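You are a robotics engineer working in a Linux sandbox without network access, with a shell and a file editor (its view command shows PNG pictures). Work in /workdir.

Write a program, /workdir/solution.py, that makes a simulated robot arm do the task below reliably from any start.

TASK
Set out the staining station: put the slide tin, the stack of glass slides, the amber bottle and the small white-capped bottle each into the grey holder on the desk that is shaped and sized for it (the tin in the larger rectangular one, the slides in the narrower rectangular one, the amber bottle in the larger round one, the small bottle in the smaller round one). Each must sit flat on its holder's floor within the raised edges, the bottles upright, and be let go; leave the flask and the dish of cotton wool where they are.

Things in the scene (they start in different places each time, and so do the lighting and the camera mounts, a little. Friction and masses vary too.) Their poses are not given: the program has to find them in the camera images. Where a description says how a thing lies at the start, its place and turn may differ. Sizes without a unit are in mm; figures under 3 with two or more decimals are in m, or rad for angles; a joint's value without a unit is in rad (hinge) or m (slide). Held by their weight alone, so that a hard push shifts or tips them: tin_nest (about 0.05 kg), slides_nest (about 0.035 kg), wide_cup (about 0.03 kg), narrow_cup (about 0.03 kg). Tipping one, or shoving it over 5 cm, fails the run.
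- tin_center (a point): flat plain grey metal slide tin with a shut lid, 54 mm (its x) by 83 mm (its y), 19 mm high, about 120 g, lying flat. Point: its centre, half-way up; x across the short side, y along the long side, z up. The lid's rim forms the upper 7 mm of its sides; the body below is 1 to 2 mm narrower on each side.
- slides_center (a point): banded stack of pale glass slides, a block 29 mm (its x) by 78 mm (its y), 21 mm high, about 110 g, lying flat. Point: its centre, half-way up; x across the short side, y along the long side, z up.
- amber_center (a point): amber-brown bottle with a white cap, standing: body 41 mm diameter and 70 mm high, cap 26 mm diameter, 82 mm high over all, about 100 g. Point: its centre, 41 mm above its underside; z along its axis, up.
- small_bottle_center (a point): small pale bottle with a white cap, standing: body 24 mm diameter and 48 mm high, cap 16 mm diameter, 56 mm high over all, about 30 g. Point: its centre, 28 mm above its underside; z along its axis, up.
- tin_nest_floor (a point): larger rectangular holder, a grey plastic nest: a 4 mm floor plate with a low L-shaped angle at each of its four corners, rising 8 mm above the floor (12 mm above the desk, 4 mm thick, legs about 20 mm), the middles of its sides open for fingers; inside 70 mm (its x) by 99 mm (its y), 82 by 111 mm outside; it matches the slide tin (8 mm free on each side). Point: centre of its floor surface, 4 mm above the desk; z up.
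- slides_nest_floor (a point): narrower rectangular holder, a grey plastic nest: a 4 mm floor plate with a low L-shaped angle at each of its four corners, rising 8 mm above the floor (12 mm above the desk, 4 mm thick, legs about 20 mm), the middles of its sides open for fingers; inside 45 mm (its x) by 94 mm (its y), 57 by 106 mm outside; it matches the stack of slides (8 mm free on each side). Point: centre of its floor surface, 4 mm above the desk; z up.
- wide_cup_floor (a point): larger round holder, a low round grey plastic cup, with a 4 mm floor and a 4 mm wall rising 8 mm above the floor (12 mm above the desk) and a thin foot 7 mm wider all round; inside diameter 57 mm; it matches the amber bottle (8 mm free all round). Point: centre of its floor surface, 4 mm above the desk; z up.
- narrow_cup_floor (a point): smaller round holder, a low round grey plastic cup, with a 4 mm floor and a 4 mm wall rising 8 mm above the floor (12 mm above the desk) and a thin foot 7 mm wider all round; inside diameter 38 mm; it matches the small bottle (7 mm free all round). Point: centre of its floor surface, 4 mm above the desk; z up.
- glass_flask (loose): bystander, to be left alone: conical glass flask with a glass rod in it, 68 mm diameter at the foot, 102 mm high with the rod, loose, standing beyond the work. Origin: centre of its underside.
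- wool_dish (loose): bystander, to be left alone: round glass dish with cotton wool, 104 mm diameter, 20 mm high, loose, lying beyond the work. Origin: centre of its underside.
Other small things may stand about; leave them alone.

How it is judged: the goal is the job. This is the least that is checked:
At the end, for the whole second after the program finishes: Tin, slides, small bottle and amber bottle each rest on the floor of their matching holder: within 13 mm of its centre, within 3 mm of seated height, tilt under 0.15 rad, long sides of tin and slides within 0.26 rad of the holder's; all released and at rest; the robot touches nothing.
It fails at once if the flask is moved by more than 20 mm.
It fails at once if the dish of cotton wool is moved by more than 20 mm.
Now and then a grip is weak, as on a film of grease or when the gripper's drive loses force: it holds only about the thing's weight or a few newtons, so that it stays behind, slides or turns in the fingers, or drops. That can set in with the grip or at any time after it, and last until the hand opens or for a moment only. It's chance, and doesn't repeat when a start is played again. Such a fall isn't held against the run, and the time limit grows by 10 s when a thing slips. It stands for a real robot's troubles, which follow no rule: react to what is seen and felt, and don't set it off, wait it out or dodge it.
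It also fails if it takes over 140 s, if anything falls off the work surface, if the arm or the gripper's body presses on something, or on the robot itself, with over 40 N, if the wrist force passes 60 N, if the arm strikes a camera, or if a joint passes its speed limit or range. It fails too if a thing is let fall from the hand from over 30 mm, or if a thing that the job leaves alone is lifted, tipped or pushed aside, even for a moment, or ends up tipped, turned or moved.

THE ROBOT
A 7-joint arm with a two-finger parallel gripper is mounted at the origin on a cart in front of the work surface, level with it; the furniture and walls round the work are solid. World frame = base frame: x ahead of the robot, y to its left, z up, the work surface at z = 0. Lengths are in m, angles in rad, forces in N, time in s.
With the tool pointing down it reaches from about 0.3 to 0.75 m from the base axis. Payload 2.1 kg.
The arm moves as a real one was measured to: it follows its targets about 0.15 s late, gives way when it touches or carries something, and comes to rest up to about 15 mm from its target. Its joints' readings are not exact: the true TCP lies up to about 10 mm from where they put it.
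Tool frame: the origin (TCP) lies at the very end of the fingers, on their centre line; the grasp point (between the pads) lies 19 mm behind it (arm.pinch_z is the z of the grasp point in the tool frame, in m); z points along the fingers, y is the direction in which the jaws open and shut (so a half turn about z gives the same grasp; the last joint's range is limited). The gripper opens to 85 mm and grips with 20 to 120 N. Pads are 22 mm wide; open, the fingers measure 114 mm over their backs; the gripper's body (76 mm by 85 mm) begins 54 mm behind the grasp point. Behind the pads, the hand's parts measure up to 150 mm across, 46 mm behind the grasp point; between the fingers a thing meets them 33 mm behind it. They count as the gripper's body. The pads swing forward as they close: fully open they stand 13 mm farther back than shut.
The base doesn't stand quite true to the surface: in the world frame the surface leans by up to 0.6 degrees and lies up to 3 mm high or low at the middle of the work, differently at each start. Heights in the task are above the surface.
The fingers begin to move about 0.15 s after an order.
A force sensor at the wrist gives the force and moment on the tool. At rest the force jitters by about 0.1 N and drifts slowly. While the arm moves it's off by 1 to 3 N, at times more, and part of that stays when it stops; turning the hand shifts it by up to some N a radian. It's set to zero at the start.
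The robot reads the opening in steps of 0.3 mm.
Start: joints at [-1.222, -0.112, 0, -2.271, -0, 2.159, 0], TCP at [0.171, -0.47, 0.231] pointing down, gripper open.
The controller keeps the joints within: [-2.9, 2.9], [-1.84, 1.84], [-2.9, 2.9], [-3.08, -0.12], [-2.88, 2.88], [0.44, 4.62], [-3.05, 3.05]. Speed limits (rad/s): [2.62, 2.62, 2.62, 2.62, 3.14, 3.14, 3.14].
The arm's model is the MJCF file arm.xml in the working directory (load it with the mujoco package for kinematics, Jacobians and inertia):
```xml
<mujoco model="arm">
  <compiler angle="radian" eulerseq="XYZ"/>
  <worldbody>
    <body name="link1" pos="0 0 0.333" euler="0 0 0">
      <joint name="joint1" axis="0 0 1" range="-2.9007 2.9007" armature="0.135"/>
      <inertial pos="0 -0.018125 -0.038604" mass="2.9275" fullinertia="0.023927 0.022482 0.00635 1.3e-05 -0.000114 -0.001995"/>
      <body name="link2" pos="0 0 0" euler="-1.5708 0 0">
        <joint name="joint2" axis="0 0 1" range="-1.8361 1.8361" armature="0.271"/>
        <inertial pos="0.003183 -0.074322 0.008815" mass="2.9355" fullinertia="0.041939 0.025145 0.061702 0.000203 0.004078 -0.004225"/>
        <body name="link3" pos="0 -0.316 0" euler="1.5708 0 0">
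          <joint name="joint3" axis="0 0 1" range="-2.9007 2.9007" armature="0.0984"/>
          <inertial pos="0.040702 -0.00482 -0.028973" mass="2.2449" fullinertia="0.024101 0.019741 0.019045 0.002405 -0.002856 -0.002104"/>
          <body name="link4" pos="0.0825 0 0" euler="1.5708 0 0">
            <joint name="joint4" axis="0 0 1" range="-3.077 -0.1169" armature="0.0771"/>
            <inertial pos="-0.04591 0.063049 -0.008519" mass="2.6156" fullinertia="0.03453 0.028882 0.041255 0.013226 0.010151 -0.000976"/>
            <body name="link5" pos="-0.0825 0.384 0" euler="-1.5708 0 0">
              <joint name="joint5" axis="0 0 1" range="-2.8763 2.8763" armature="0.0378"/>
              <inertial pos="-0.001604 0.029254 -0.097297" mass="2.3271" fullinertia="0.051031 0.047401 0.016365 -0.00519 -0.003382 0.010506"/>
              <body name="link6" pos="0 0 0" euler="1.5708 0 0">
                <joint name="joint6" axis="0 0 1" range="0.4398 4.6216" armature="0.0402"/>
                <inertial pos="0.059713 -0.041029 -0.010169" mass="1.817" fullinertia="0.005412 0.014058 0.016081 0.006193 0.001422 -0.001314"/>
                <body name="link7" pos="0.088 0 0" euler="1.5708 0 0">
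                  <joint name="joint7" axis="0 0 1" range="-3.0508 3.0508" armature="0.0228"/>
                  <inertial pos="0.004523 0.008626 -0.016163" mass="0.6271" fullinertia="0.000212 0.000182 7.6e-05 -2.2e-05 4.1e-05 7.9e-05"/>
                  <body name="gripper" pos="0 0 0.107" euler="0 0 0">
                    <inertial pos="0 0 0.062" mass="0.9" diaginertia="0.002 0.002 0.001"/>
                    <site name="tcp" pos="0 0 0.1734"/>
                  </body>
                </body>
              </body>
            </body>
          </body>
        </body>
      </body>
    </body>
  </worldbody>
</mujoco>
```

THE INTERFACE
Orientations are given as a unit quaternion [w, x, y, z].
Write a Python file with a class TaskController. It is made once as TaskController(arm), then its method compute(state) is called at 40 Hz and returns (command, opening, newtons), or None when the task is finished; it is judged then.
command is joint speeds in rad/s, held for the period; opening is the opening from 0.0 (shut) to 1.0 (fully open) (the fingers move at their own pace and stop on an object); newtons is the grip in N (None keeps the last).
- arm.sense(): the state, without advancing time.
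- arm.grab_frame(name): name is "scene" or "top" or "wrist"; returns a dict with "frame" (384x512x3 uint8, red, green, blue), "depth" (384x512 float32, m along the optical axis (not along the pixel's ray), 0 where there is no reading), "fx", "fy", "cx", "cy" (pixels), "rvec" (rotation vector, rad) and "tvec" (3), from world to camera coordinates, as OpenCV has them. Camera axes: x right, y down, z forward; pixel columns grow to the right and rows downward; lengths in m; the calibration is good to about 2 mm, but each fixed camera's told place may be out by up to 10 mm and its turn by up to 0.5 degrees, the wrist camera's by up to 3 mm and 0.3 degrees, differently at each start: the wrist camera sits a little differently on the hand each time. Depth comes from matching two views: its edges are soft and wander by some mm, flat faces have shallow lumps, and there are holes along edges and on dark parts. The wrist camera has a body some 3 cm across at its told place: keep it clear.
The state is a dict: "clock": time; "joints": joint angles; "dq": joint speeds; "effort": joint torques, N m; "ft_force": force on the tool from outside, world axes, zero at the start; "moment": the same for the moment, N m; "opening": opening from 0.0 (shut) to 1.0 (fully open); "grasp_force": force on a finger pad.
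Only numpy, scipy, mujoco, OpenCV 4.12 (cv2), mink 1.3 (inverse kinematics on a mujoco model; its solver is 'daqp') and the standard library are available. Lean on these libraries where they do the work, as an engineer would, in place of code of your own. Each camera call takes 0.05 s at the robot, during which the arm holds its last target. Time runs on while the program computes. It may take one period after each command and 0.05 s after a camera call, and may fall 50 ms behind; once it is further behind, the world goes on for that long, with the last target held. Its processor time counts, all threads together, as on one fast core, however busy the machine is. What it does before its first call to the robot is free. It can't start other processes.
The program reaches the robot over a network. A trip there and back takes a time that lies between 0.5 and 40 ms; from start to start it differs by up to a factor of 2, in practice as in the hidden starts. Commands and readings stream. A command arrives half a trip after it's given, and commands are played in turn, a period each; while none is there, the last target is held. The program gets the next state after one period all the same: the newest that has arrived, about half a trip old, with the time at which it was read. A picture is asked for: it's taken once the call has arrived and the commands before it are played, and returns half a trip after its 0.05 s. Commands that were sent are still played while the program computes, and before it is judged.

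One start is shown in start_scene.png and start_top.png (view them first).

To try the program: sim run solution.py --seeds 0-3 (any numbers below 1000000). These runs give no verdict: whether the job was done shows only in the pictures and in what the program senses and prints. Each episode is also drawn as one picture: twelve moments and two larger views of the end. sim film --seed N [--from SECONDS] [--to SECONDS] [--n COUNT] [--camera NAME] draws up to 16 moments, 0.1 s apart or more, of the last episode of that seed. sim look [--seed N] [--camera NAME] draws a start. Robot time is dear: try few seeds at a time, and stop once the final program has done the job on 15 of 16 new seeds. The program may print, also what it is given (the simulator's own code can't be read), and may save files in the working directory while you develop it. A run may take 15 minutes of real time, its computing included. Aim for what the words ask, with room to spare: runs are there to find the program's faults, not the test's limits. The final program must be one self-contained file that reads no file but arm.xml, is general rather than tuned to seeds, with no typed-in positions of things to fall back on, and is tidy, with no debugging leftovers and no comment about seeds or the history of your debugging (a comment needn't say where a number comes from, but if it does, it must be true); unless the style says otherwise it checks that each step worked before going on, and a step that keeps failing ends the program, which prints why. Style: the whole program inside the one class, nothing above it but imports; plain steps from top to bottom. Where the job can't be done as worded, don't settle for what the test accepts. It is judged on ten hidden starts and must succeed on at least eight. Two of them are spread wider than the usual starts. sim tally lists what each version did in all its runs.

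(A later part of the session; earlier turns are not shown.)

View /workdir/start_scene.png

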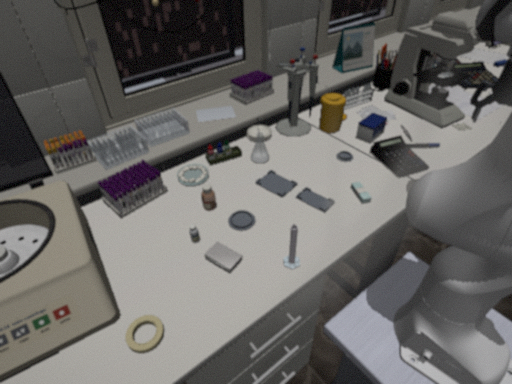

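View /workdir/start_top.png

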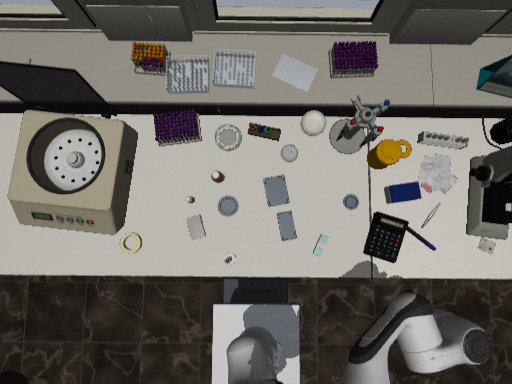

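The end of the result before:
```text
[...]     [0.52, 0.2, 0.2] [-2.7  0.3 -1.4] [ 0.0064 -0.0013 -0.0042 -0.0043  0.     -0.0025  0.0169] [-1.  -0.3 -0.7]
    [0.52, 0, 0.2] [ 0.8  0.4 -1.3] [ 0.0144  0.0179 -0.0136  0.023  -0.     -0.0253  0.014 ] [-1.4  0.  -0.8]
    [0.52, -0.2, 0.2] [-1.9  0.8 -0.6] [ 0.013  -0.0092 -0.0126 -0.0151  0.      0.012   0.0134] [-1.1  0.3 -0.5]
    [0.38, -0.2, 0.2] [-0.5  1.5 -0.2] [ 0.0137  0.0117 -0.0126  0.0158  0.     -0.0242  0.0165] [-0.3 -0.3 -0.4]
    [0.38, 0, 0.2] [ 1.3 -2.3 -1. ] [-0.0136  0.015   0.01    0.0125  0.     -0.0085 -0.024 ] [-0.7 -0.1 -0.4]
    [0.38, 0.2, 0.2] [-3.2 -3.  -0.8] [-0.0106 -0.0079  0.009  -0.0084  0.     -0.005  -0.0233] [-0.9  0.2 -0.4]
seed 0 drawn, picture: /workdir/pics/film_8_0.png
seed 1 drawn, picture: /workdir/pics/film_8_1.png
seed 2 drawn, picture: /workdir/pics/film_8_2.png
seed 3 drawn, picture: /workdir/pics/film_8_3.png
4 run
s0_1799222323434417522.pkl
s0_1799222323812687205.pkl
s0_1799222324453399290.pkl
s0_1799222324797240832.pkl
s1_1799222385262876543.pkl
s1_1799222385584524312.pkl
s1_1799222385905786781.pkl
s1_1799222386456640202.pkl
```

```bash
cd /workdir; cat > dev/c.py <<'E'
import numpy as np, pickle, glob, cv2, mujoco
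np.set_printoptions(precision=4,suppress=True,linewidth=200)
m=mujoco.MjModel.from_xml_path('arm.xml');D=mujoco.MjData(m)
def fk(q):
    D.qpos[:]=q;mujoco.mj_forward(m,D);return D.site_xpos[0].copy(),D.site_xmat[0].reshape(3,3).copy()
def cloud(f):
    v,u=np.mgrid[:384,:512];z=f['depth']
    P=np.dstack([(u-f['cx'])/f['fx']*z,(v-f['cy'])/f['fy']*z,z])
    R=cv2.Rodrigues(np.array(f['rvec']))[0]
    return (P-np.ravel(f['tvec']))@R
def plane(W,ok):
    P=W[ok&(abs(W[...,2])<.025)&(W[...,0]>.27)&(W[...,0]<.75)][::7];k=np.ones(len(P),bool)
    for t in (.008,.004,.002,.002):
        c=np.linalg.lstsq(np.c_[P[k,:2]-[.5,0],np.ones(k.sum())],P[k,2],rcond=None)[0];r=P[:,2]-(P[:,:2]-[.5,0])@c[:2]-c[2];k=abs(r)<t
    return c,r[k].std()
def hm(h,lo=-.005,hi=.035): return cv2.applyColorMap(np.clip((h-lo)/(hi-lo)*255,0,255).astype('uint8'),cv2.COLORMAP_TURBO)
E
cat > dev/b.py <<'E'
from c import *
for k,fn in enumerate(sorted(glob.glob('data/s1_*'))):
    fr,log=pickle.load(open(fn,'rb'));ims=[]
    for f in fr[:11]:
        W=cloud(f);c,s=plane(W,f['depth']>0);print(f['name'],c*1e3,round(s*1e3,2))
        h=hm(W[...,2]-(W[...,:2]-[.5,0])@c[:2]-c[2]);h[f['depth']==0]=0
        ims.append(np.vstack([f['frame'][...,::-1],h]))
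    cv2.imwrite(f'pics/b{k}.png',np.hstack(ims[2:5][::-1]))
    cv2.imwrite(f'pics/c{k}.png',np.hstack(ims[8:11][::-1]))
E
python dev/b.py
```

View /workdir/pics/b0.png

View /workdir/pics/c1.png

View /workdir/pics/film_8_0.png

```text
top [ 9.6245 -3.524  -0.3145] 1.12
scene [12.2791 -1.0154 -2.182 ] 1.03
wrist [ 14.4279 -19.7737  -2.4966] 0.81
wrist [ 22.3425 -15.3859   2.5709] 0.8
wrist [28.1622 -9.4867  5.5218] 0.81
wrist [ 27.9974 -11.3739   3.7612] 0.73
wrist [ 22.8927 -16.5782   0.9554] 0.74
wrist [ 16.8327 -19.0198  -3.0902] 0.73
wrist [ 14.428  -17.4912  -2.1869] 0.73
wrist [ 22.3936 -12.5608   2.8449] 0.72
wrist [27.079  -6.4773  5.2311] 0.73
top [5.0966 9.807  7.1081] 1.12
scene [  2.6203  13.8411 -11.3634] 1.04
wrist [  4.7461 -10.5866  -1.5807] 0.81
wrist [12.6736 -6.245   2.5411] 0.81
wrist [18.5349 -0.5885  4.547 ] 0.81
wrist [18.3497 -2.2635  2.9449] 0.73
wrist [13.0726 -7.1638  1.1315] 0.73
wrist [  6.8653 -10.0395  -1.9197] 0.73
wrist [ 4.87   -8.5155 -1.2585] 0.73
wrist [12.9851 -3.2673  2.8904] 0.72
wrist [18.1416  2.4993  4.3369] 0.72
top [-2.0748  5.7355  3.765 ] 1.13
scene [-5.1159 12.277   2.7783] 1.02
wrist [  3.5954 -18.4824   2.4149] 0.81
wrist [ 11.8518 -14.3333   7.8273] 0.81
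wrist [17.525  -8.2657 11.0725] 0.8
wrist [ 17.4996 -10.2891   9.368 ] 0.72
wrist [ 11.9178 -15.0855   6.2259] 0.73
wrist [  5.6208 -18.224    1.7988] 0.72
wrist [  3.8686 -16.4608   2.7038] 0.72
wrist [ 11.8728 -11.3062   8.0513] 0.72
wrist [16.7881 -5.3567 10.8063] 0.72
top [-9.817   5.2958 -2.5414] 1.14
scene [-6.2294  4.5669 -8.1006] 1.04
wrist [ -3.8515 -21.1154   0.6907] 0.8
wrist [  3.9501 -16.8999   5.5101] 0.81
wrist [  9.6106 -10.8551   8.1159] 0.8
wrist [  9.5834 -13.0062   6.3303] 0.72
wrist [  4.2788 -17.9099   3.7769] 0.73
wrist [ -1.9192 -20.8805  -0.0152] 0.73
wrist [ -3.9028 -19.1616   0.8708] 0.72
wrist [  3.7884 -14.0627   5.6633] 0.71
wrist [ 9.1622 -8.1509  7.8973] 0.73
```

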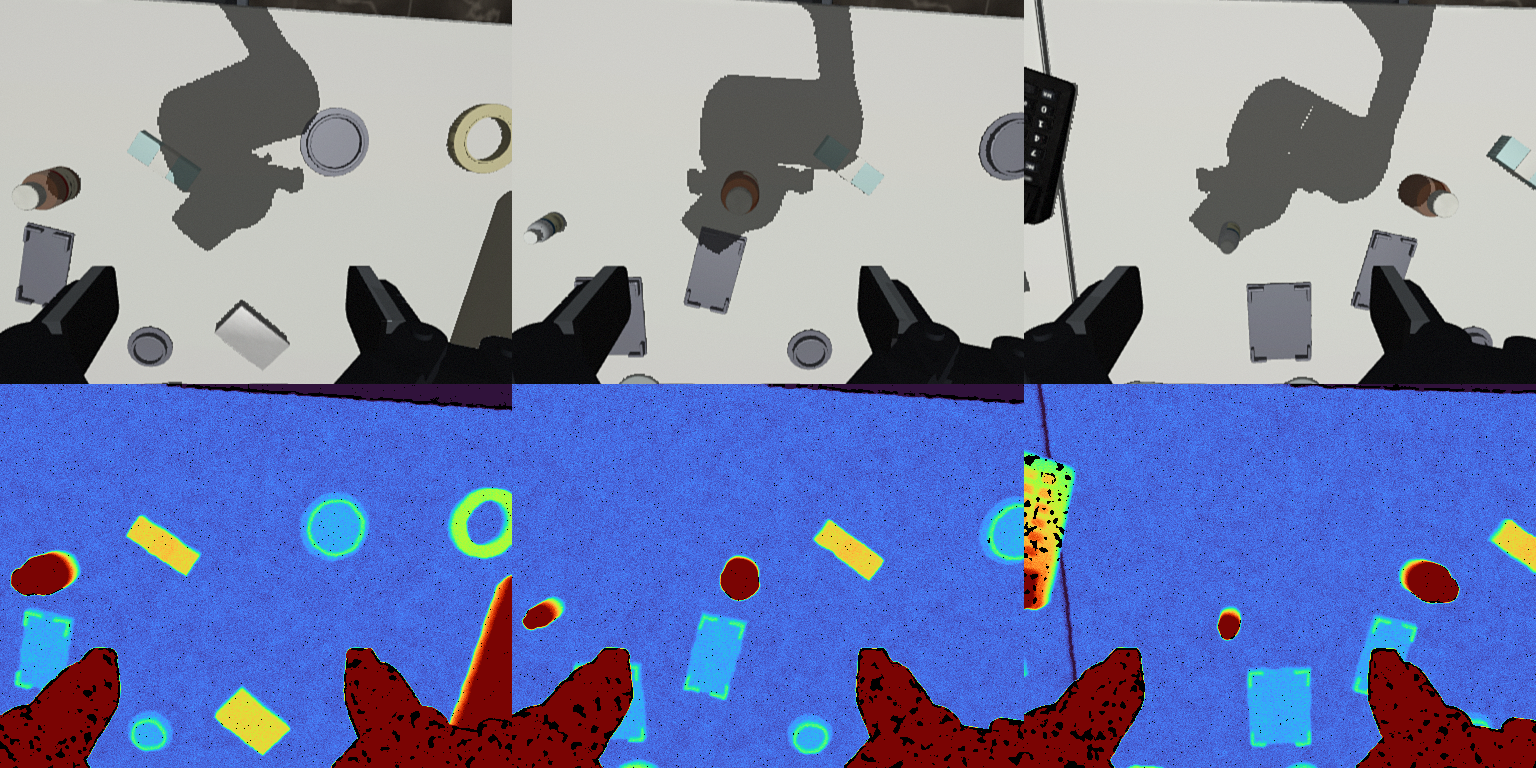

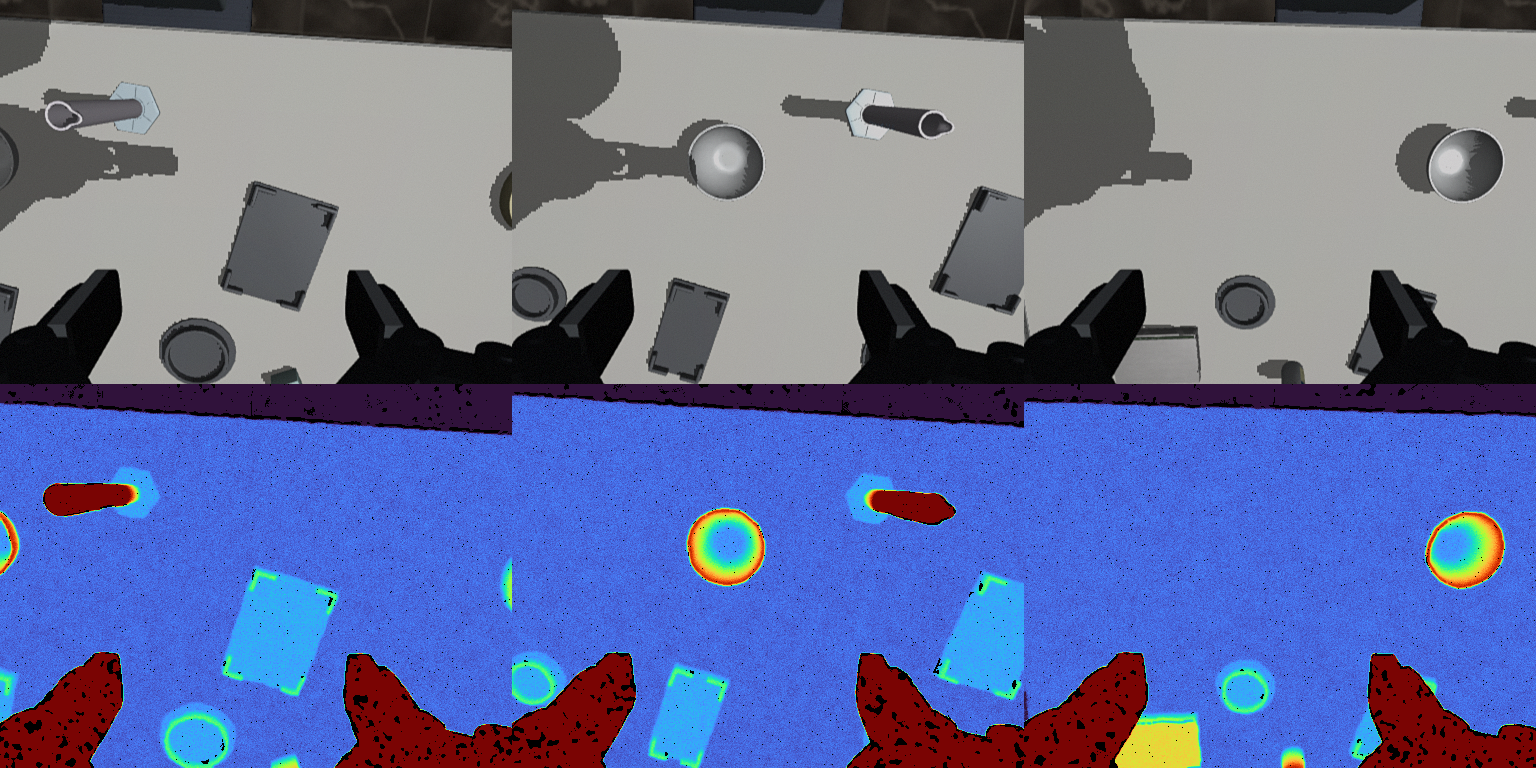

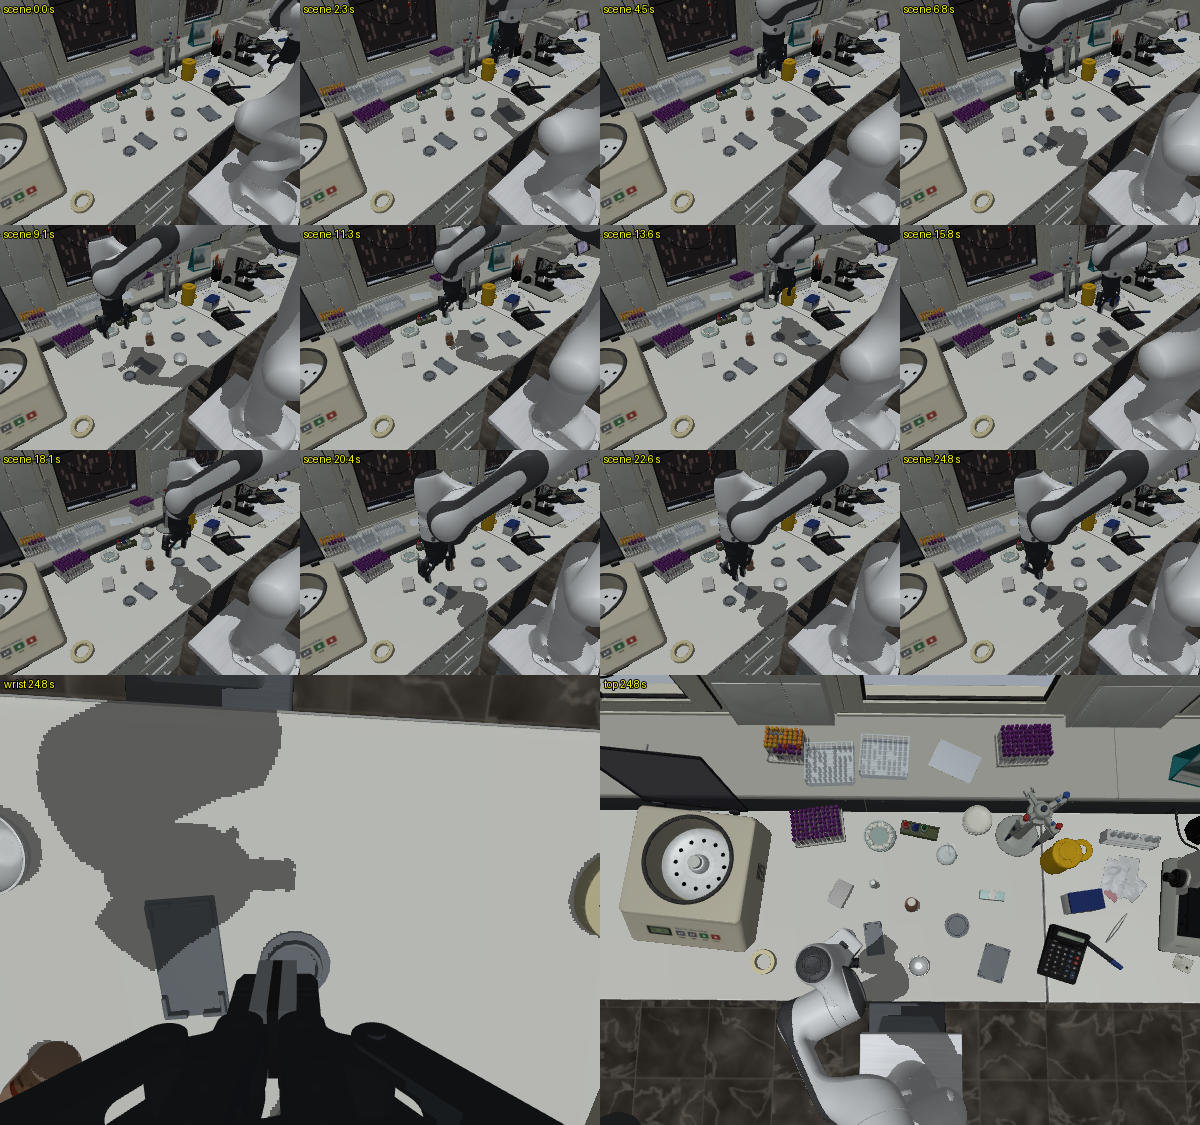

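```bash
cd /workdir; for s in $(seq 10 25); do sim look --seed $s --camera top; done | awk '{print $2}' > /tmp/l; cat > dev/m.py <<'E'
import cv2,numpy as np
I=[cv2.resize(cv2.imread(l.strip())[100:290,130:420],None,fx=1.6,fy=1.6,interpolation=cv2.INTER_CUBIC) for l in open('/tmp/l')]
cv2.imwrite('pics/m.png',np.vstack([np.hstack(I[i:i+4]) for i in range(0,16,4)]))
E
python dev/m.py
cat > dev/d.py <<'E'
from c import *
from scipy.optimize import least_squares
from scipy.spatial.transform import Rotation as Ro
for k,fn in enumerate(sorted(glob.glob('data/s1_*'))):
    fr,log=pickle.load(open(fn,'rb'));obs=[]
    for f in fr[2:11]:
        W=cloud(f);c,s=plane(W,f['depth']>0);q=f['st']['joints'];p,R=fk(q)
        Rc=cv2.Rodrigues(np.array(f['rvec']))[0];cc=-Rc.T@np.ravel(f['tvec'])
        xy=p[:2]+np.array([[0.1,0],[-.1,.1],[-.1,-.1]]);P=np.c_[xy,(xy-[.5,0])@c[:2]+c[2]]
        obs.append((q,(P-p)@R))
        if k==0: print(R.T@(cc-p))
    def res(x):
        r=[]
        for q,P in obs:
            p,R=fk(q+x[:7]);W=(Ro.from_rotvec(x[10:13]).apply(P)+[0,0,x[13]])@R.T+p
            r+=list((W[:,2]-(W[:,:2]-[.5,0])@x[7:9]-x[9])/1e-4)
        return np.r_[r,x[:7]/.01,x[7:9]/.007,x[9]/.002,x[10:13]/.003,x[13]/.002]
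    o=least_squares(res,np.zeros(14));print(o.x,o.fun[:27].std())
    if k==0:
        for f in [fr[10]]+fr[11:]:
            W=cloud(f);p,R=fk(f['st']['joints']);P=((W-p)@R)[(f['depth']>0)&(f['depth']<.2)]
            print('open',f['st']['opening'],f['depth'][f['depth']>0].min())
            for z0 in np.arange(.005,-.09,-.005):
                s=P[(P[:,2]<z0)&(P[:,2]>z0-.005)]
                if len(s)>30 and (s[:,1]>0).any() and (s[:,1]<0).any(): print('  ',round(z0*1e3),len(s),(np.percentile(s[:,0],[2,98])*1e3).round(1),(np.percentile(s[s[:,1]<0,1],[2,98])*1e3).round(1),(np.percentile(s[s[:,1]>0,1],[2,98])*1e3).round(1))
        for st,q in log[124:230:3]:
            a,Ra=fk(st['joints']);b,Rb=fk(q);print(round(st['clock'],3),b,(a-b)*1e3,Ro.from_matrix(Ra@Rb.T).as_rotvec(),st['ft_force'])
E
python dev/d.py
```

View /workdir/pics/m.png

```text
[-0.0718 -0.0095 -0.1432]
[-0.0718 -0.0095 -0.1432]
[-0.0718 -0.0095 -0.1432]
[-0.0718 -0.0095 -0.1432]
[-0.0718 -0.0095 -0.1432]
[-0.0718 -0.0095 -0.1432]
[-0.0718 -0.0095 -0.1432]
[-0.0718 -0.0095 -0.1432]
[-0.0718 -0.0095 -0.1432]
[-0.     -0.0009  0.0069 -0.0093  0.0193 -0.0031 -0.0054  0.0097  0.0028 -0.0013  0.0031 -0.0013 -0.0005 -0.0012] 0.46362494568464463
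open 0.9982435597189694 0.07250224
   5 31 [-0.6 56.1] [-63.3 -48.4] [48.5 71.3]
   0 40 [-3.7 25.9] [-63.7 -47.4] [47.1 90.6]
   -5 51 [-5.8 23. ] [-71.5 -45.4] [44.6 77.3]
   -10 84 [-8.1 36.8] [-69.3 -44.3] [42.5 76.6]
   -15 282 [-10.8  18.9] [-72.6 -43.5] [41.4 58.7]
   -20 793 [-11.4  13.5] [-60.7 -43.2] [41.2 60.2]
   -25 878 [-11.4  11. ] [-57.7 -43.3] [41.1 62.7]
   -30 921 [-11.4  10.1] [-57.6 -43.3] [41.2 55.7]
   -35 1080 [-11.4   9.3] [-57.7 -43.3] [41.  56.8]
   -40 1234 [-11.4   9. ] [-58.5 -43.3] [41.1 54.9]
   -45 1220 [-11.6   7.8] [-63.9 -43.2] [41.2 53.4]
   -50 1276 [-11.7   1.2] [-67.8 -43.1] [41.1 51.4]
   -55 735 [-13.7  -3.9] [-72.  -41.5] [38.1 54.7]
   -60 2064 [-13.9  -6.5] [-69.3 -41.2] [37.5 53.1]
   -65 2857 [-13.8  -4.4] [-68.5 -39.2] [33.7 50.7]
   -70 1351 [-17.3  -7.6] [-66.3 -32.3] [29.5 47.7]
   -75 1615 [-17.9 -12.1] [-63.3 -28.8] [25.8 41.6]
   -80 1178 [-18.1 -16.3] [-41.6 -26. ] [24.3 38.7]
open 0.6987704918032787 0.07249843
   5 39 [-3.6 44.9] [-99.4 -32.5] [ 31.7 100.6]
   0 40 [-5.8 41.3] [-76.7 -31.6] [30.5 49.9]
   -5 93 [-8.9 37.3] [-90.9 -30.9] [28.9 74.4]
   -10 361 [-11.2  22.4] [-87.1 -30.6] [28.5 68.5]
   -15 591 [-11.4  13.3] [-76.5 -30.6] [28.5 55.7]
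   -20 644 [-11.5  13.3] [-46.2 -30.6] [28.4 47.6]
   -25 760 [-11.6  10.6] [-54.2 -30.5] [28.5 44.5]
   -30 890 [-11.6   8.9] [-78.  -30.5] [28.4 42.9]
   -35 890 [-11.6  10.6] [-56.3 -30.5] [28.3 45.6]
   -40 1270 [-11.5   9.9] [-61.1 -30.6] [28.5 48.8]
   -45 757 [-13.1   8.2] [-67.7 -30.2] [29.  56.1]
   -50 1626 [-13.9  -6.2] [-61.7 -30.8] [28.7 53.6]
   -55 3079 [-13.7   1.9] [-61.2 -29.9] [27.4 54.6]
   -60 4825 [-13.1   1.4] [-62.2 -29.5] [28.2 53.3]
   -65 1475 [-16.7  -5.2] [-63.5 -24.9] [21.9 51.2]
   -70 2270 [-17.7  -9.1] [-64. -23.] [20.  33.2]
   -75 2213 [-17.9 -11.7] [-62.8 -20.2] [18.1 31.4]
   -80 942 [-18.1 -16.3] [-31.3 -18.8] [16.6 29. ]
open 0.4991217798594847 0.07249941
   5 32 [-3.8 54.8] [-97.2 -23.2] [22.  76.9]
   0 62 [-8.9 47.6] [-81.4 -22.8] [20.7 91.9]
   -5 167 [-10.9  31.4] [-99.1 -22.2] [20.2 40.2]
   -10 476 [-11.5  18.7] [-54.3 -22.2] [20.1 41.8]
   -15 566 [-11.4  15.6] [-40.5 -22.1] [20.2 56.3]
   -20 678 [-11.5  13.3] [-52.4 -22.1] [20.2 37.4]
   -25 718 [-11.5  11.2] [-47.2 -22.1] [20.1 42.3]
   -30 770 [-11.4   7.8] [-57.8 -22.1] [20.  53.1]
   -35 728 [-11.6  10.7] [-59.7 -22.1] [20.  52.6]
   -40 1181 [-12.    9.6] [-64.7 -22.2] [20.1 50.2]
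   -45 1003 [-13.8   8.7] [-65.1 -22.5] [21.5 57. ]
   -50 2030 [-13.8  -4.8] [-54.4 -22.9] [20.7 52.5]
   -55 5070 [-13.6   4.1] [-53.9 -22.8] [19.9 51.8]
   -60 3073 [-13.2   1.9] [-56.2 -22.7] [19.  52.2]
   -65 2018 [-17.2  -6.6] [-58.9 -18.6] [16.4 49.7]
   -70 2871 [-17.7  -8.8] [-59.3 -17.8] [15.  46.8]
   -75 2252 [-18.  -11.8] [-58.9 -15.9] [13.4 25.9]
   -80 902 [-18.2 -16.2] [-26.4 -15.2] [12.6 24.7]
open 0.29947306791569084 0.072365925
   5 43 [-6.4 47.3] [-107.7  -13.8] [12.5 74.5]
   0 66 [-9.5 39.7] [-79.3 -13.9] [12.  56.3]
   -5 216 [-11.3  32.7] [-46.3 -14. ] [11.6 45.8]
   -10 451 [-11.5  21.2] [-55.  -13.8] [11.6 32.5]
   -15 540 [-11.4  16.3] [-66.2 -13.6] [11.5 48.4]
   -20 556 [-11.4  13.3] [-51.1 -13.7] [11.6 34.9]
   -25 681 [-11.5  15.7] [-53.3 -13.8] [11.6 50.3]
   -30 653 [-11.6  14.9] [-65.2 -13.8] [11.6 53.6]
   -35 983 [-11.5  10.6] [-52.2 -13.8] [11.6 45.6]
   -40 694 [-12.7  10.6] [-71.6 -14.2] [12.1 46.2]
   -45 1555 [-13.7   7.6] [-51.1 -15.2] [13.2 46. ]
   -50 2407 [-13.8   7.3] [-49.2 -15.3] [13.1 44.2]
   -55 5058 [-12.9   4.2] [-47.2 -15.8] [13.2 44.9]
   -60 2192 [-14.1  -2.2] [-51.7 -17.1] [11.6 48.4]
   -65 2638 [-17.4  -6.9] [-53.7 -13.2] [10.7 49.3]
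   -70 3330 [-17.7  -8.7] [-55.2 -13. ] [10.  46.3]
   -75 2282 [-17.9 -11.6] [-55.9 -12. ] [ 9.2 42.8]
   -80 889 [-18.2 -16.3] [-22.  -11.8] [ 9.1 20.7]
open 0.0 0.07243221
   0 40 [-9.9 48.5] [-59.9  -0.4] [ 3.1 81.1]
   -5 131 [-11.4  35. ] [-54.2  -0.3] [ 0.1 60.2]
   -10 357 [-11.6  13.3] [-29.8  -0.3] [ 0.4 35. ]
   -15 399 [-11.6  12. ] [-24.3  -0.7] [ 0.8 22.4]
   -20 478 [-11.4  10.9] [-33.5  -0.4] [ 0.4 36.5]
   -25 545 [-11.5   9.9] [-21.4  -0.2] [ 0.3 43.6]
   -30 512 [-11.7  22.9] [-42.9  -0.2] [ 0.2 51.3]
   -35 810 [-11.5  16.6] [-35.5  -0.1] [ 0.  49.5]
   -40 702 [-13.2  14.8] [-39.6  -0.2] [ 0.1 46.5]
   -45 1586 [-13.8   8.1] [-43.9  -3. ] [ 0.6 32.2]
   -50 2487 [-13.7   8. ] [-37.5  -3.8] [ 1.4 34.5]
   -55 4349 [-12.8   4.1] [-37.8  -5.2] [ 2.  36.6]
   -60 2287 [-14.   -2.4] [-45.   -6.4] [ 2.3 41.5]
   -65 3142 [-17.4  -6.2] [-46.5  -6.2] [ 2.6 44.2]
   -70 4104 [-17.7  -8.5] [-50.4  -5.8] [ 3.  45.6]
   -75 2270 [-17.8 -11.5] [-51.5  -5.9] [ 3.5 43.4]
   -80 863 [-18.1 -16.2] [-17.8  -6.2] [ 4.  15.6]
3.208 [ 0.42 -0.2   0.3 ] [-2.7959  0.257   1.3755] [ 0.0042  0.0167 -0.0163] [-1.0964 -0.2714 -0.7616]
3.333 [ 0.4201 -0.1994  0.3   ] [-2.9328 -0.2796  1.3383] [ 0.0042  0.0168 -0.0163] [-0.9462 -0.295  -0.3693]
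3.408 [ 0.4206 -0.1973  0.3   ] [-3.429  -2.4529  1.3021] [ 0.0042  0.0168 -0.0163] [-0.9644 -0.4951 -0.47  ]
3.483 [ 0.4216 -0.1927  0.3001] [-4.3382 -6.8223  1.2393] [ 0.0042  0.0168 -0.0158] [-0.856  -0.3808 -0.4512]
3.558 [ 0.4232 -0.1852  0.3002] [ -5.3621 -13.1234   1.0963] [ 0.0042  0.0168 -0.0131] [-1.7143 -0.389  -0.0035]
3.633 [ 0.4251 -0.1749  0.3003] [ -6.0474 -20.4858   0.7399] [ 0.0044  0.0173 -0.006 ] [-0.8708 -1.3357 -0.9417]
3.708 [ 0.4272 -0.1617  0.3005] [ -5.9805 -28.0493   0.1035] [0.0047 0.0183 0.0063] [-1.0091 -0.5058 -0.1719]
3.783 [ 0.4291 -0.1461  0.3006] [ -4.8535 -34.8988  -0.7696] [0.005  0.0198 0.0157] [-0.2692 -1.4661  0.5152]
3.858 [ 0.4307 -0.1287  0.3007] [ -2.773  -40.0759  -1.5405] [0.005  0.0212 0.021 ] [-1.4438  0.0436 -1.4858]
3.933 [ 0.4315 -0.1101  0.3008] [ -0.1384 -43.2179  -1.949 ] [0.0045 0.022  0.0243] [-0.1006  0.1959  0.9455]
4.008 [ 0.4316 -0.0912  0.3008] [  2.6365 -44.3944  -1.8934] [0.0034 0.0218 0.0265] [ 0.0085 -1.8077  0.4298]
4.083 [ 0.4308 -0.0728  0.3008] [  5.14   -43.7292  -1.5522] [0.0021 0.0211 0.0279] [-0.9088 -0.002   0.0057]
4.158 [ 0.4294 -0.0555  0.3007] [  7.1412 -41.3989  -1.1049] [0.0006 0.0199 0.0289] [ 1.3203  0.1168 -0.8829]
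4.233 [ 0.4276 -0.04    0.3005] [  8.4322 -37.6456  -0.7117] [-0.0007  0.0187  0.0293] [ 1.2983  0.6604 -1.3392]
4.308 [ 0.4255 -0.0268  0.3004] [  8.9539 -32.7078  -0.4299] [-0.0019  0.0176  0.0294] [ 0.0513 -0.4983 -0.0171]
4.383 [ 0.4236 -0.0163  0.3003] [  8.7008 -26.9594  -0.2769] [-0.0028  0.0166  0.0292] [-1.6213 -0.408  -0.3761]
4.458 [ 0.422  -0.0086  0.3001] [  7.7934 -20.7968  -0.2084] [-0.0035  0.0156  0.0287] [-1.6499  0.581   0.5014]
4.533 [ 0.4208 -0.0036  0.3001] [  6.421  -14.6546  -0.1944] [-0.0041  0.0148  0.028 ] [-1.8828  1.457  -1.1864]
4.608 [ 0.4202 -0.001   0.3   ] [ 4.8072 -9.069  -0.211 ] [-0.0045  0.0141  0.0271] [-0.669   0.9643 -0.2437]
4.683 [ 0.42   -0.0001  0.3   ] [ 3.3104 -4.5897 -0.2064] [-0.0048  0.0134  0.026 ] [-0.9156  0.4075 -0.2684]
4.758 [0.42 0.   0.3 ] [ 2.1715 -1.8804 -0.2242] [-0.0049  0.013   0.0249] [-1.3092  0.8934 -0.9217]
4.833 [0.42 0.   0.3 ] [ 1.5978 -1.1318 -0.2141] [-0.005   0.0128  0.0239] [-1.3288  0.826  -0.6103]
4.908 [0.42 0.   0.3 ] [ 1.4346 -1.3884 -0.2544] [-0.0047  0.0128  0.023 ] [-1.3882  0.6272 -0.4847]
4.983 [0.42 0.   0.3 ] [ 1.4046 -1.7765 -0.2843] [-0.0043  0.0129  0.022 ] [-1.4314  0.18   -0.7424]
5.058 [0.42 0.   0.3 ] [ 1.402  -1.9847 -0.2976] [-0.0041  0.0129  0.0215] [-1.0294 -0.0884 -0.5175]
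5.133 [0.42 0.   0.3 ] [ 1.4008 -2.0088 -0.2924] [-0.0041  0.0129  0.0215] [-0.8958 -0.1004 -0.5086]
5.208 [0.42 0.   0.3 ] [ 1.3974 -2.0131 -0.2912] [-0.0041  0.0129  0.0215] [-1.1752 -0.0331 -0.6541]
5.283 [0.42 0.   0.3 ] [ 1.3943 -2.0051 -0.301 ] [-0.0041  0.0129  0.0215] [-0.7881 -0.0267 -0.832 ]
5.358 [0.42 0.   0.3 ] [ 1.4054 -2.0151 -0.29  ] [-0.0041  0.0129  0.0215] [-0.9417  0.0064 -0.541 ]
5.433 [0.42 0.   0.3 ] [ 1.3972 -2.0075 -0.301 ] [-0.0041  0.0129  0.0215] [-1.0421  0.0544 -0.4828]
5.508 [0.42 0.   0.3 ] [ 1.4005 -2.0021 -0.2906] [-0.0041  0.0129  0.0215] [-0.9933 -0.1425 -0.5597]
5.642 [0.42   0.0001 0.3   ] [ 1.3917 -2.0735 -0.2861] [-0.0041  0.0129  0.0215] [-0.8749 -0.0907 -0.6389]
5.717 [0.4202 0.001  0.3   ] [ 1.1809 -2.95   -0.2989] [-0.0041  0.0129  0.0215] [-0.9874 -0.009  -0.3996]
5.792 [0.4208 0.0036 0.3001] [ 0.5575 -5.6043 -0.3529] [-0.0041  0.0129  0.0215] [-1.0849  0.1541 -0.4774]
5.867 [0.422  0.0086 0.3001] [ -0.5704 -10.3712  -0.4318] [-0.0041  0.0129  0.0216] [-0.8743  0.0097 -0.5509]
5.942 [0.4236 0.0163 0.3003] [ -2.1733 -16.5481  -0.5461] [-0.0042  0.0129  0.0217] [-0.6832 -0.0752 -0.6312]
[-0.0001 -0.001   0.0069 -0.0062  0.0197 -0.0061 -0.0042  0.0019  0.0069 -0.0007 -0.0022  0.0003 -0.0004 -0.0006] 0.40252590209632694
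[ 0.0001 -0.0004  0.0073 -0.0097  0.02   -0.0023 -0.0033 -0.0008  0.0054  0.0012  0.0042 -0.0011 -0.0003  0.0012] 0.2987243874632288
[ 0.     -0.0013  0.0072 -0.0115  0.0196 -0.0013 -0.0035 -0.0082 -0.0005 -0.0002  0.0013 -0.0008 -0.0003 -0.0002] 0.3958636750350674
```

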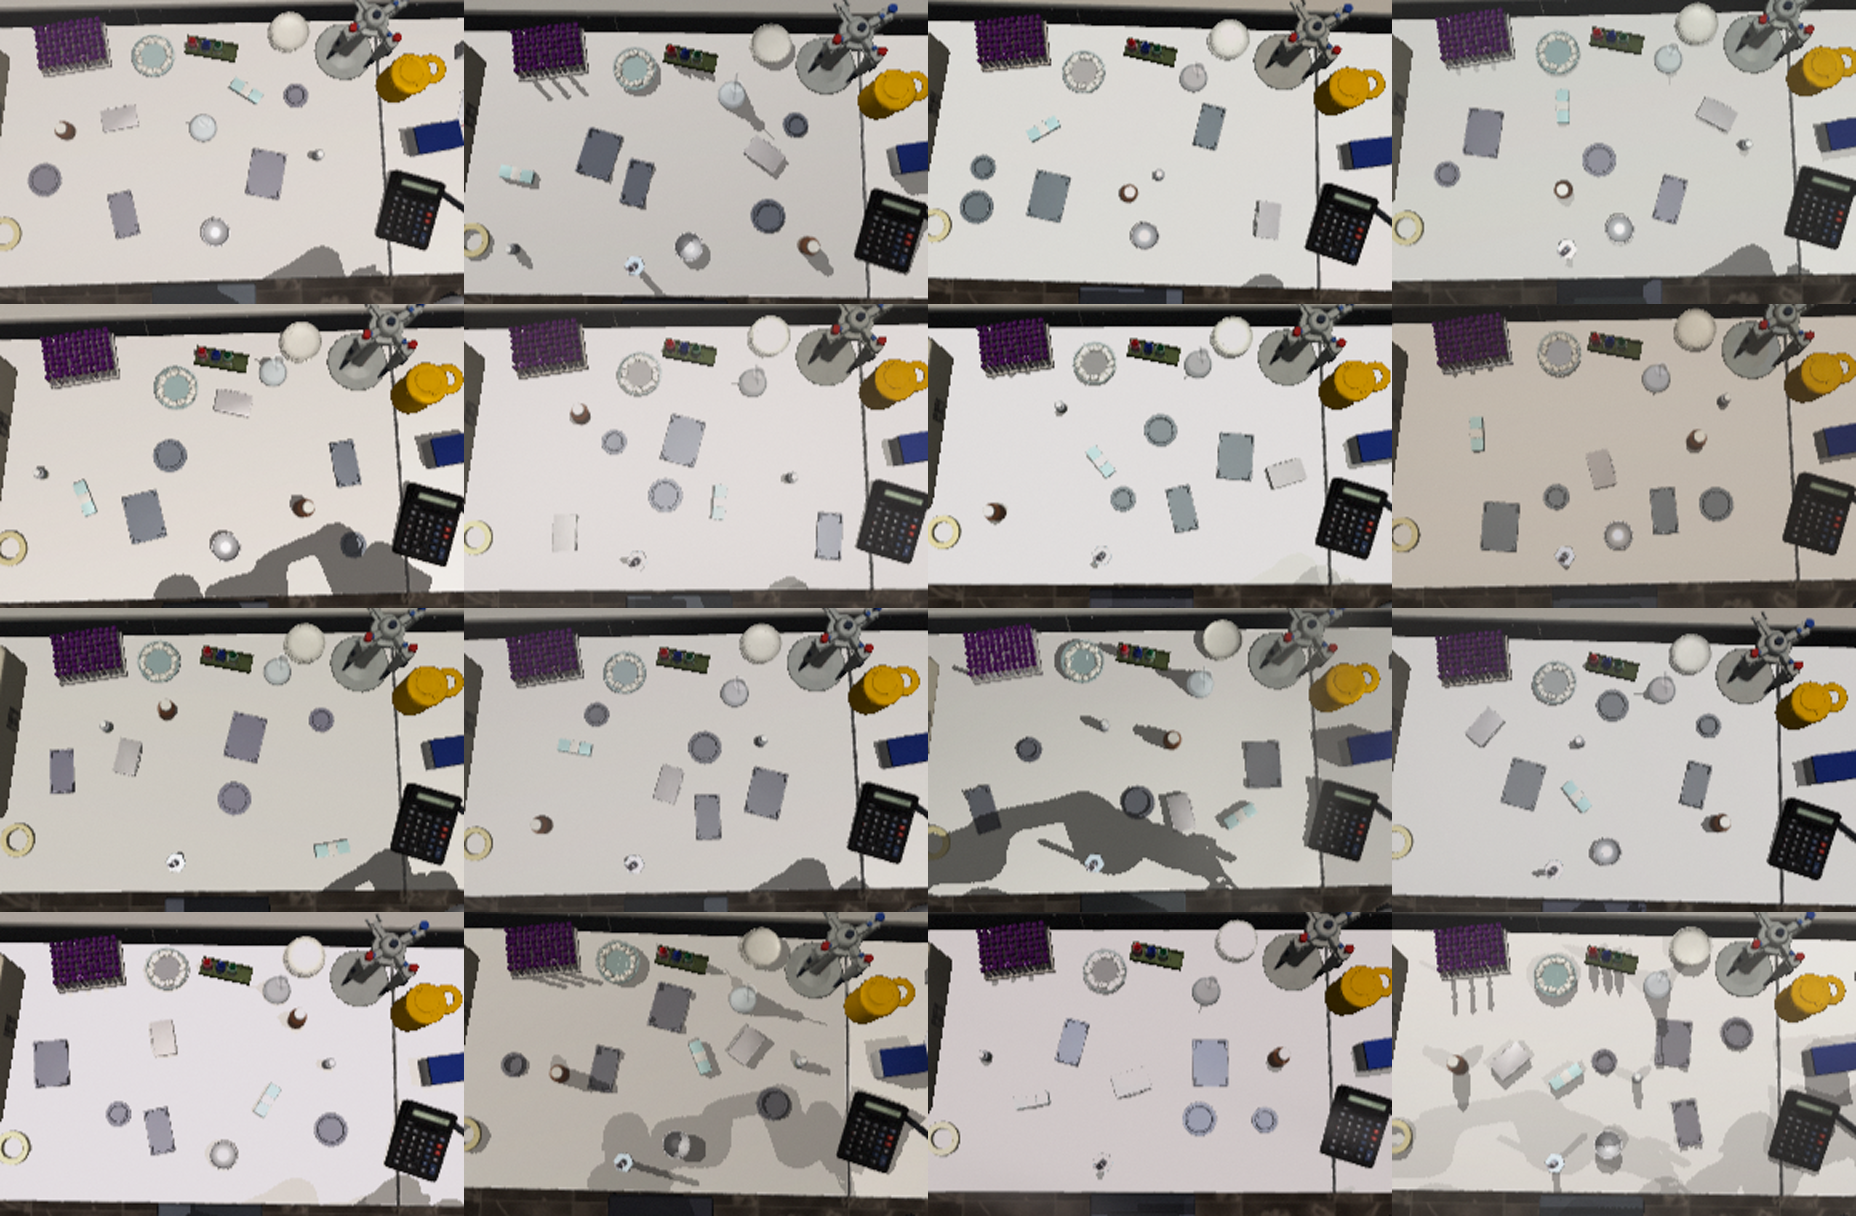

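```bash
cd /workdir; cat > dev/e.py <<'E'
from c import *
fs=sorted(glob.glob('data/s1_*'))
fr,log=pickle.load(open(fs[1],'rb'))
f=fr[10];W=cloud(f);c,s=plane(W,f['depth']>0);H=(W[...,2]-(W[...,:2]-[.5,0])@c[:2]-c[2])*1e3
np.set_printoptions(precision=0)
print(np.median(H[349:354,150:245],axis=0))
print(H[240,215:330])
f=fr[9];W=cloud(f);c,s=plane(W,f['depth']>0);H=(W[...,2]-(W[...,:2]-[.5,0])@c[:2]-c[2])*1e3
print(H[100:145,415])
fr,log=pickle.load(open(fs[0],'rb'))
img=np.zeros((500,1500,3),'uint8')
for i,(k,u,v) in enumerate([(4,25,196),(3,228,200),(4,80,185),(9,0,0)][:2]):
  f=fr[k];W=cloud(f);c,s=plane(W,f['depth']>0);W[...,2]-=(W[...,:2]-[.5,0])@c[:2]+c[2]
  P=W[f['depth']>0];cen=W[v,u,:2];cen=P[(np.linalg.norm(P[:,:2]-cen,axis=1)<.03)&(P[:,2]>.079)][:,:2].mean(0)
  r=np.linalg.norm(P[:,:2]-cen,axis=1);k=r<.06
  for a,b in zip(r[k],P[k,2]): cv2.circle(img,(int(a*5000)+i*400,int(470-b*5000)),1,(255,255,255))
cv2.imwrite('pics/e.png',img)
E
python dev/e.py
```

View /workdir/pics/e.png

```text
[ 0.  0. -1. -1.  1. -0. -0.  0.  0.  1.  2.  2.  3.  3.  5.  8. 11. 11. 11.  7.  4.  3.  4.  4.  4.  4.  3.  3.  4.  4.  4.  4.  3.  4.  4.  4.  4.  3.  4.  3.  3.  4.  3.  4.  4.  3.  4.  4.  4.
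  4.  3.  4.  4.  4.  3.  4.  4.  4.  4.  3.  4.  5.  4.  4.  4.  4.  3.  4.  4.  4.  5.  6.  9. 11. 11. 12. 11.  7.  5.  3.  2.  3.  3.  3.  2.  2.  0.  0. -1. -0. -0. -0. -0. -0. -0.]
[-1. -0. -1. -1. -0. -0.  0. -0. -0. -0.  1. -0. -0.  2. -1. -0. -2. -1. -1.  1.  3.  4.  3.  4.  4.  4.  5.  3.  5.  4.  3.  5.  5.  4.  4.  3.  5.  3.  4.  3.  3.  5.  3.  4.  3.  3.  3.  4.  4.
  4.  2.  4.  4.  6.  3.  4.  4.  4.  2.  3.  4.  4.  4.  4.  4.  3.  4.  4.  3.  4.  5.  5.  3.  4.  4.  4.  4.  4.  5.  4.  4.  5.  4.  3.  4.  4.  3.  4.  3.  3.  4.  4.  4.  4.  4.  5.  4.  4.
  5.  4.  4.  3.  3.  3.  5.  4.  5.  4.  4.  6.  4.  2. -0.  0.  0.]
[  0.   1.   0.  -1.  -0.   0.   0.   0.   2.  19.  77. 117. 130. 130. 125. 117. 110. 108. 108. 106. 106. 106. 108. 106. 105. 107. 107. 107. 108. 111. 112. 112. 115. 117. 119. 122. 126. 130. 124.
 343. 343.   2.   0.  -0.   1.]
```

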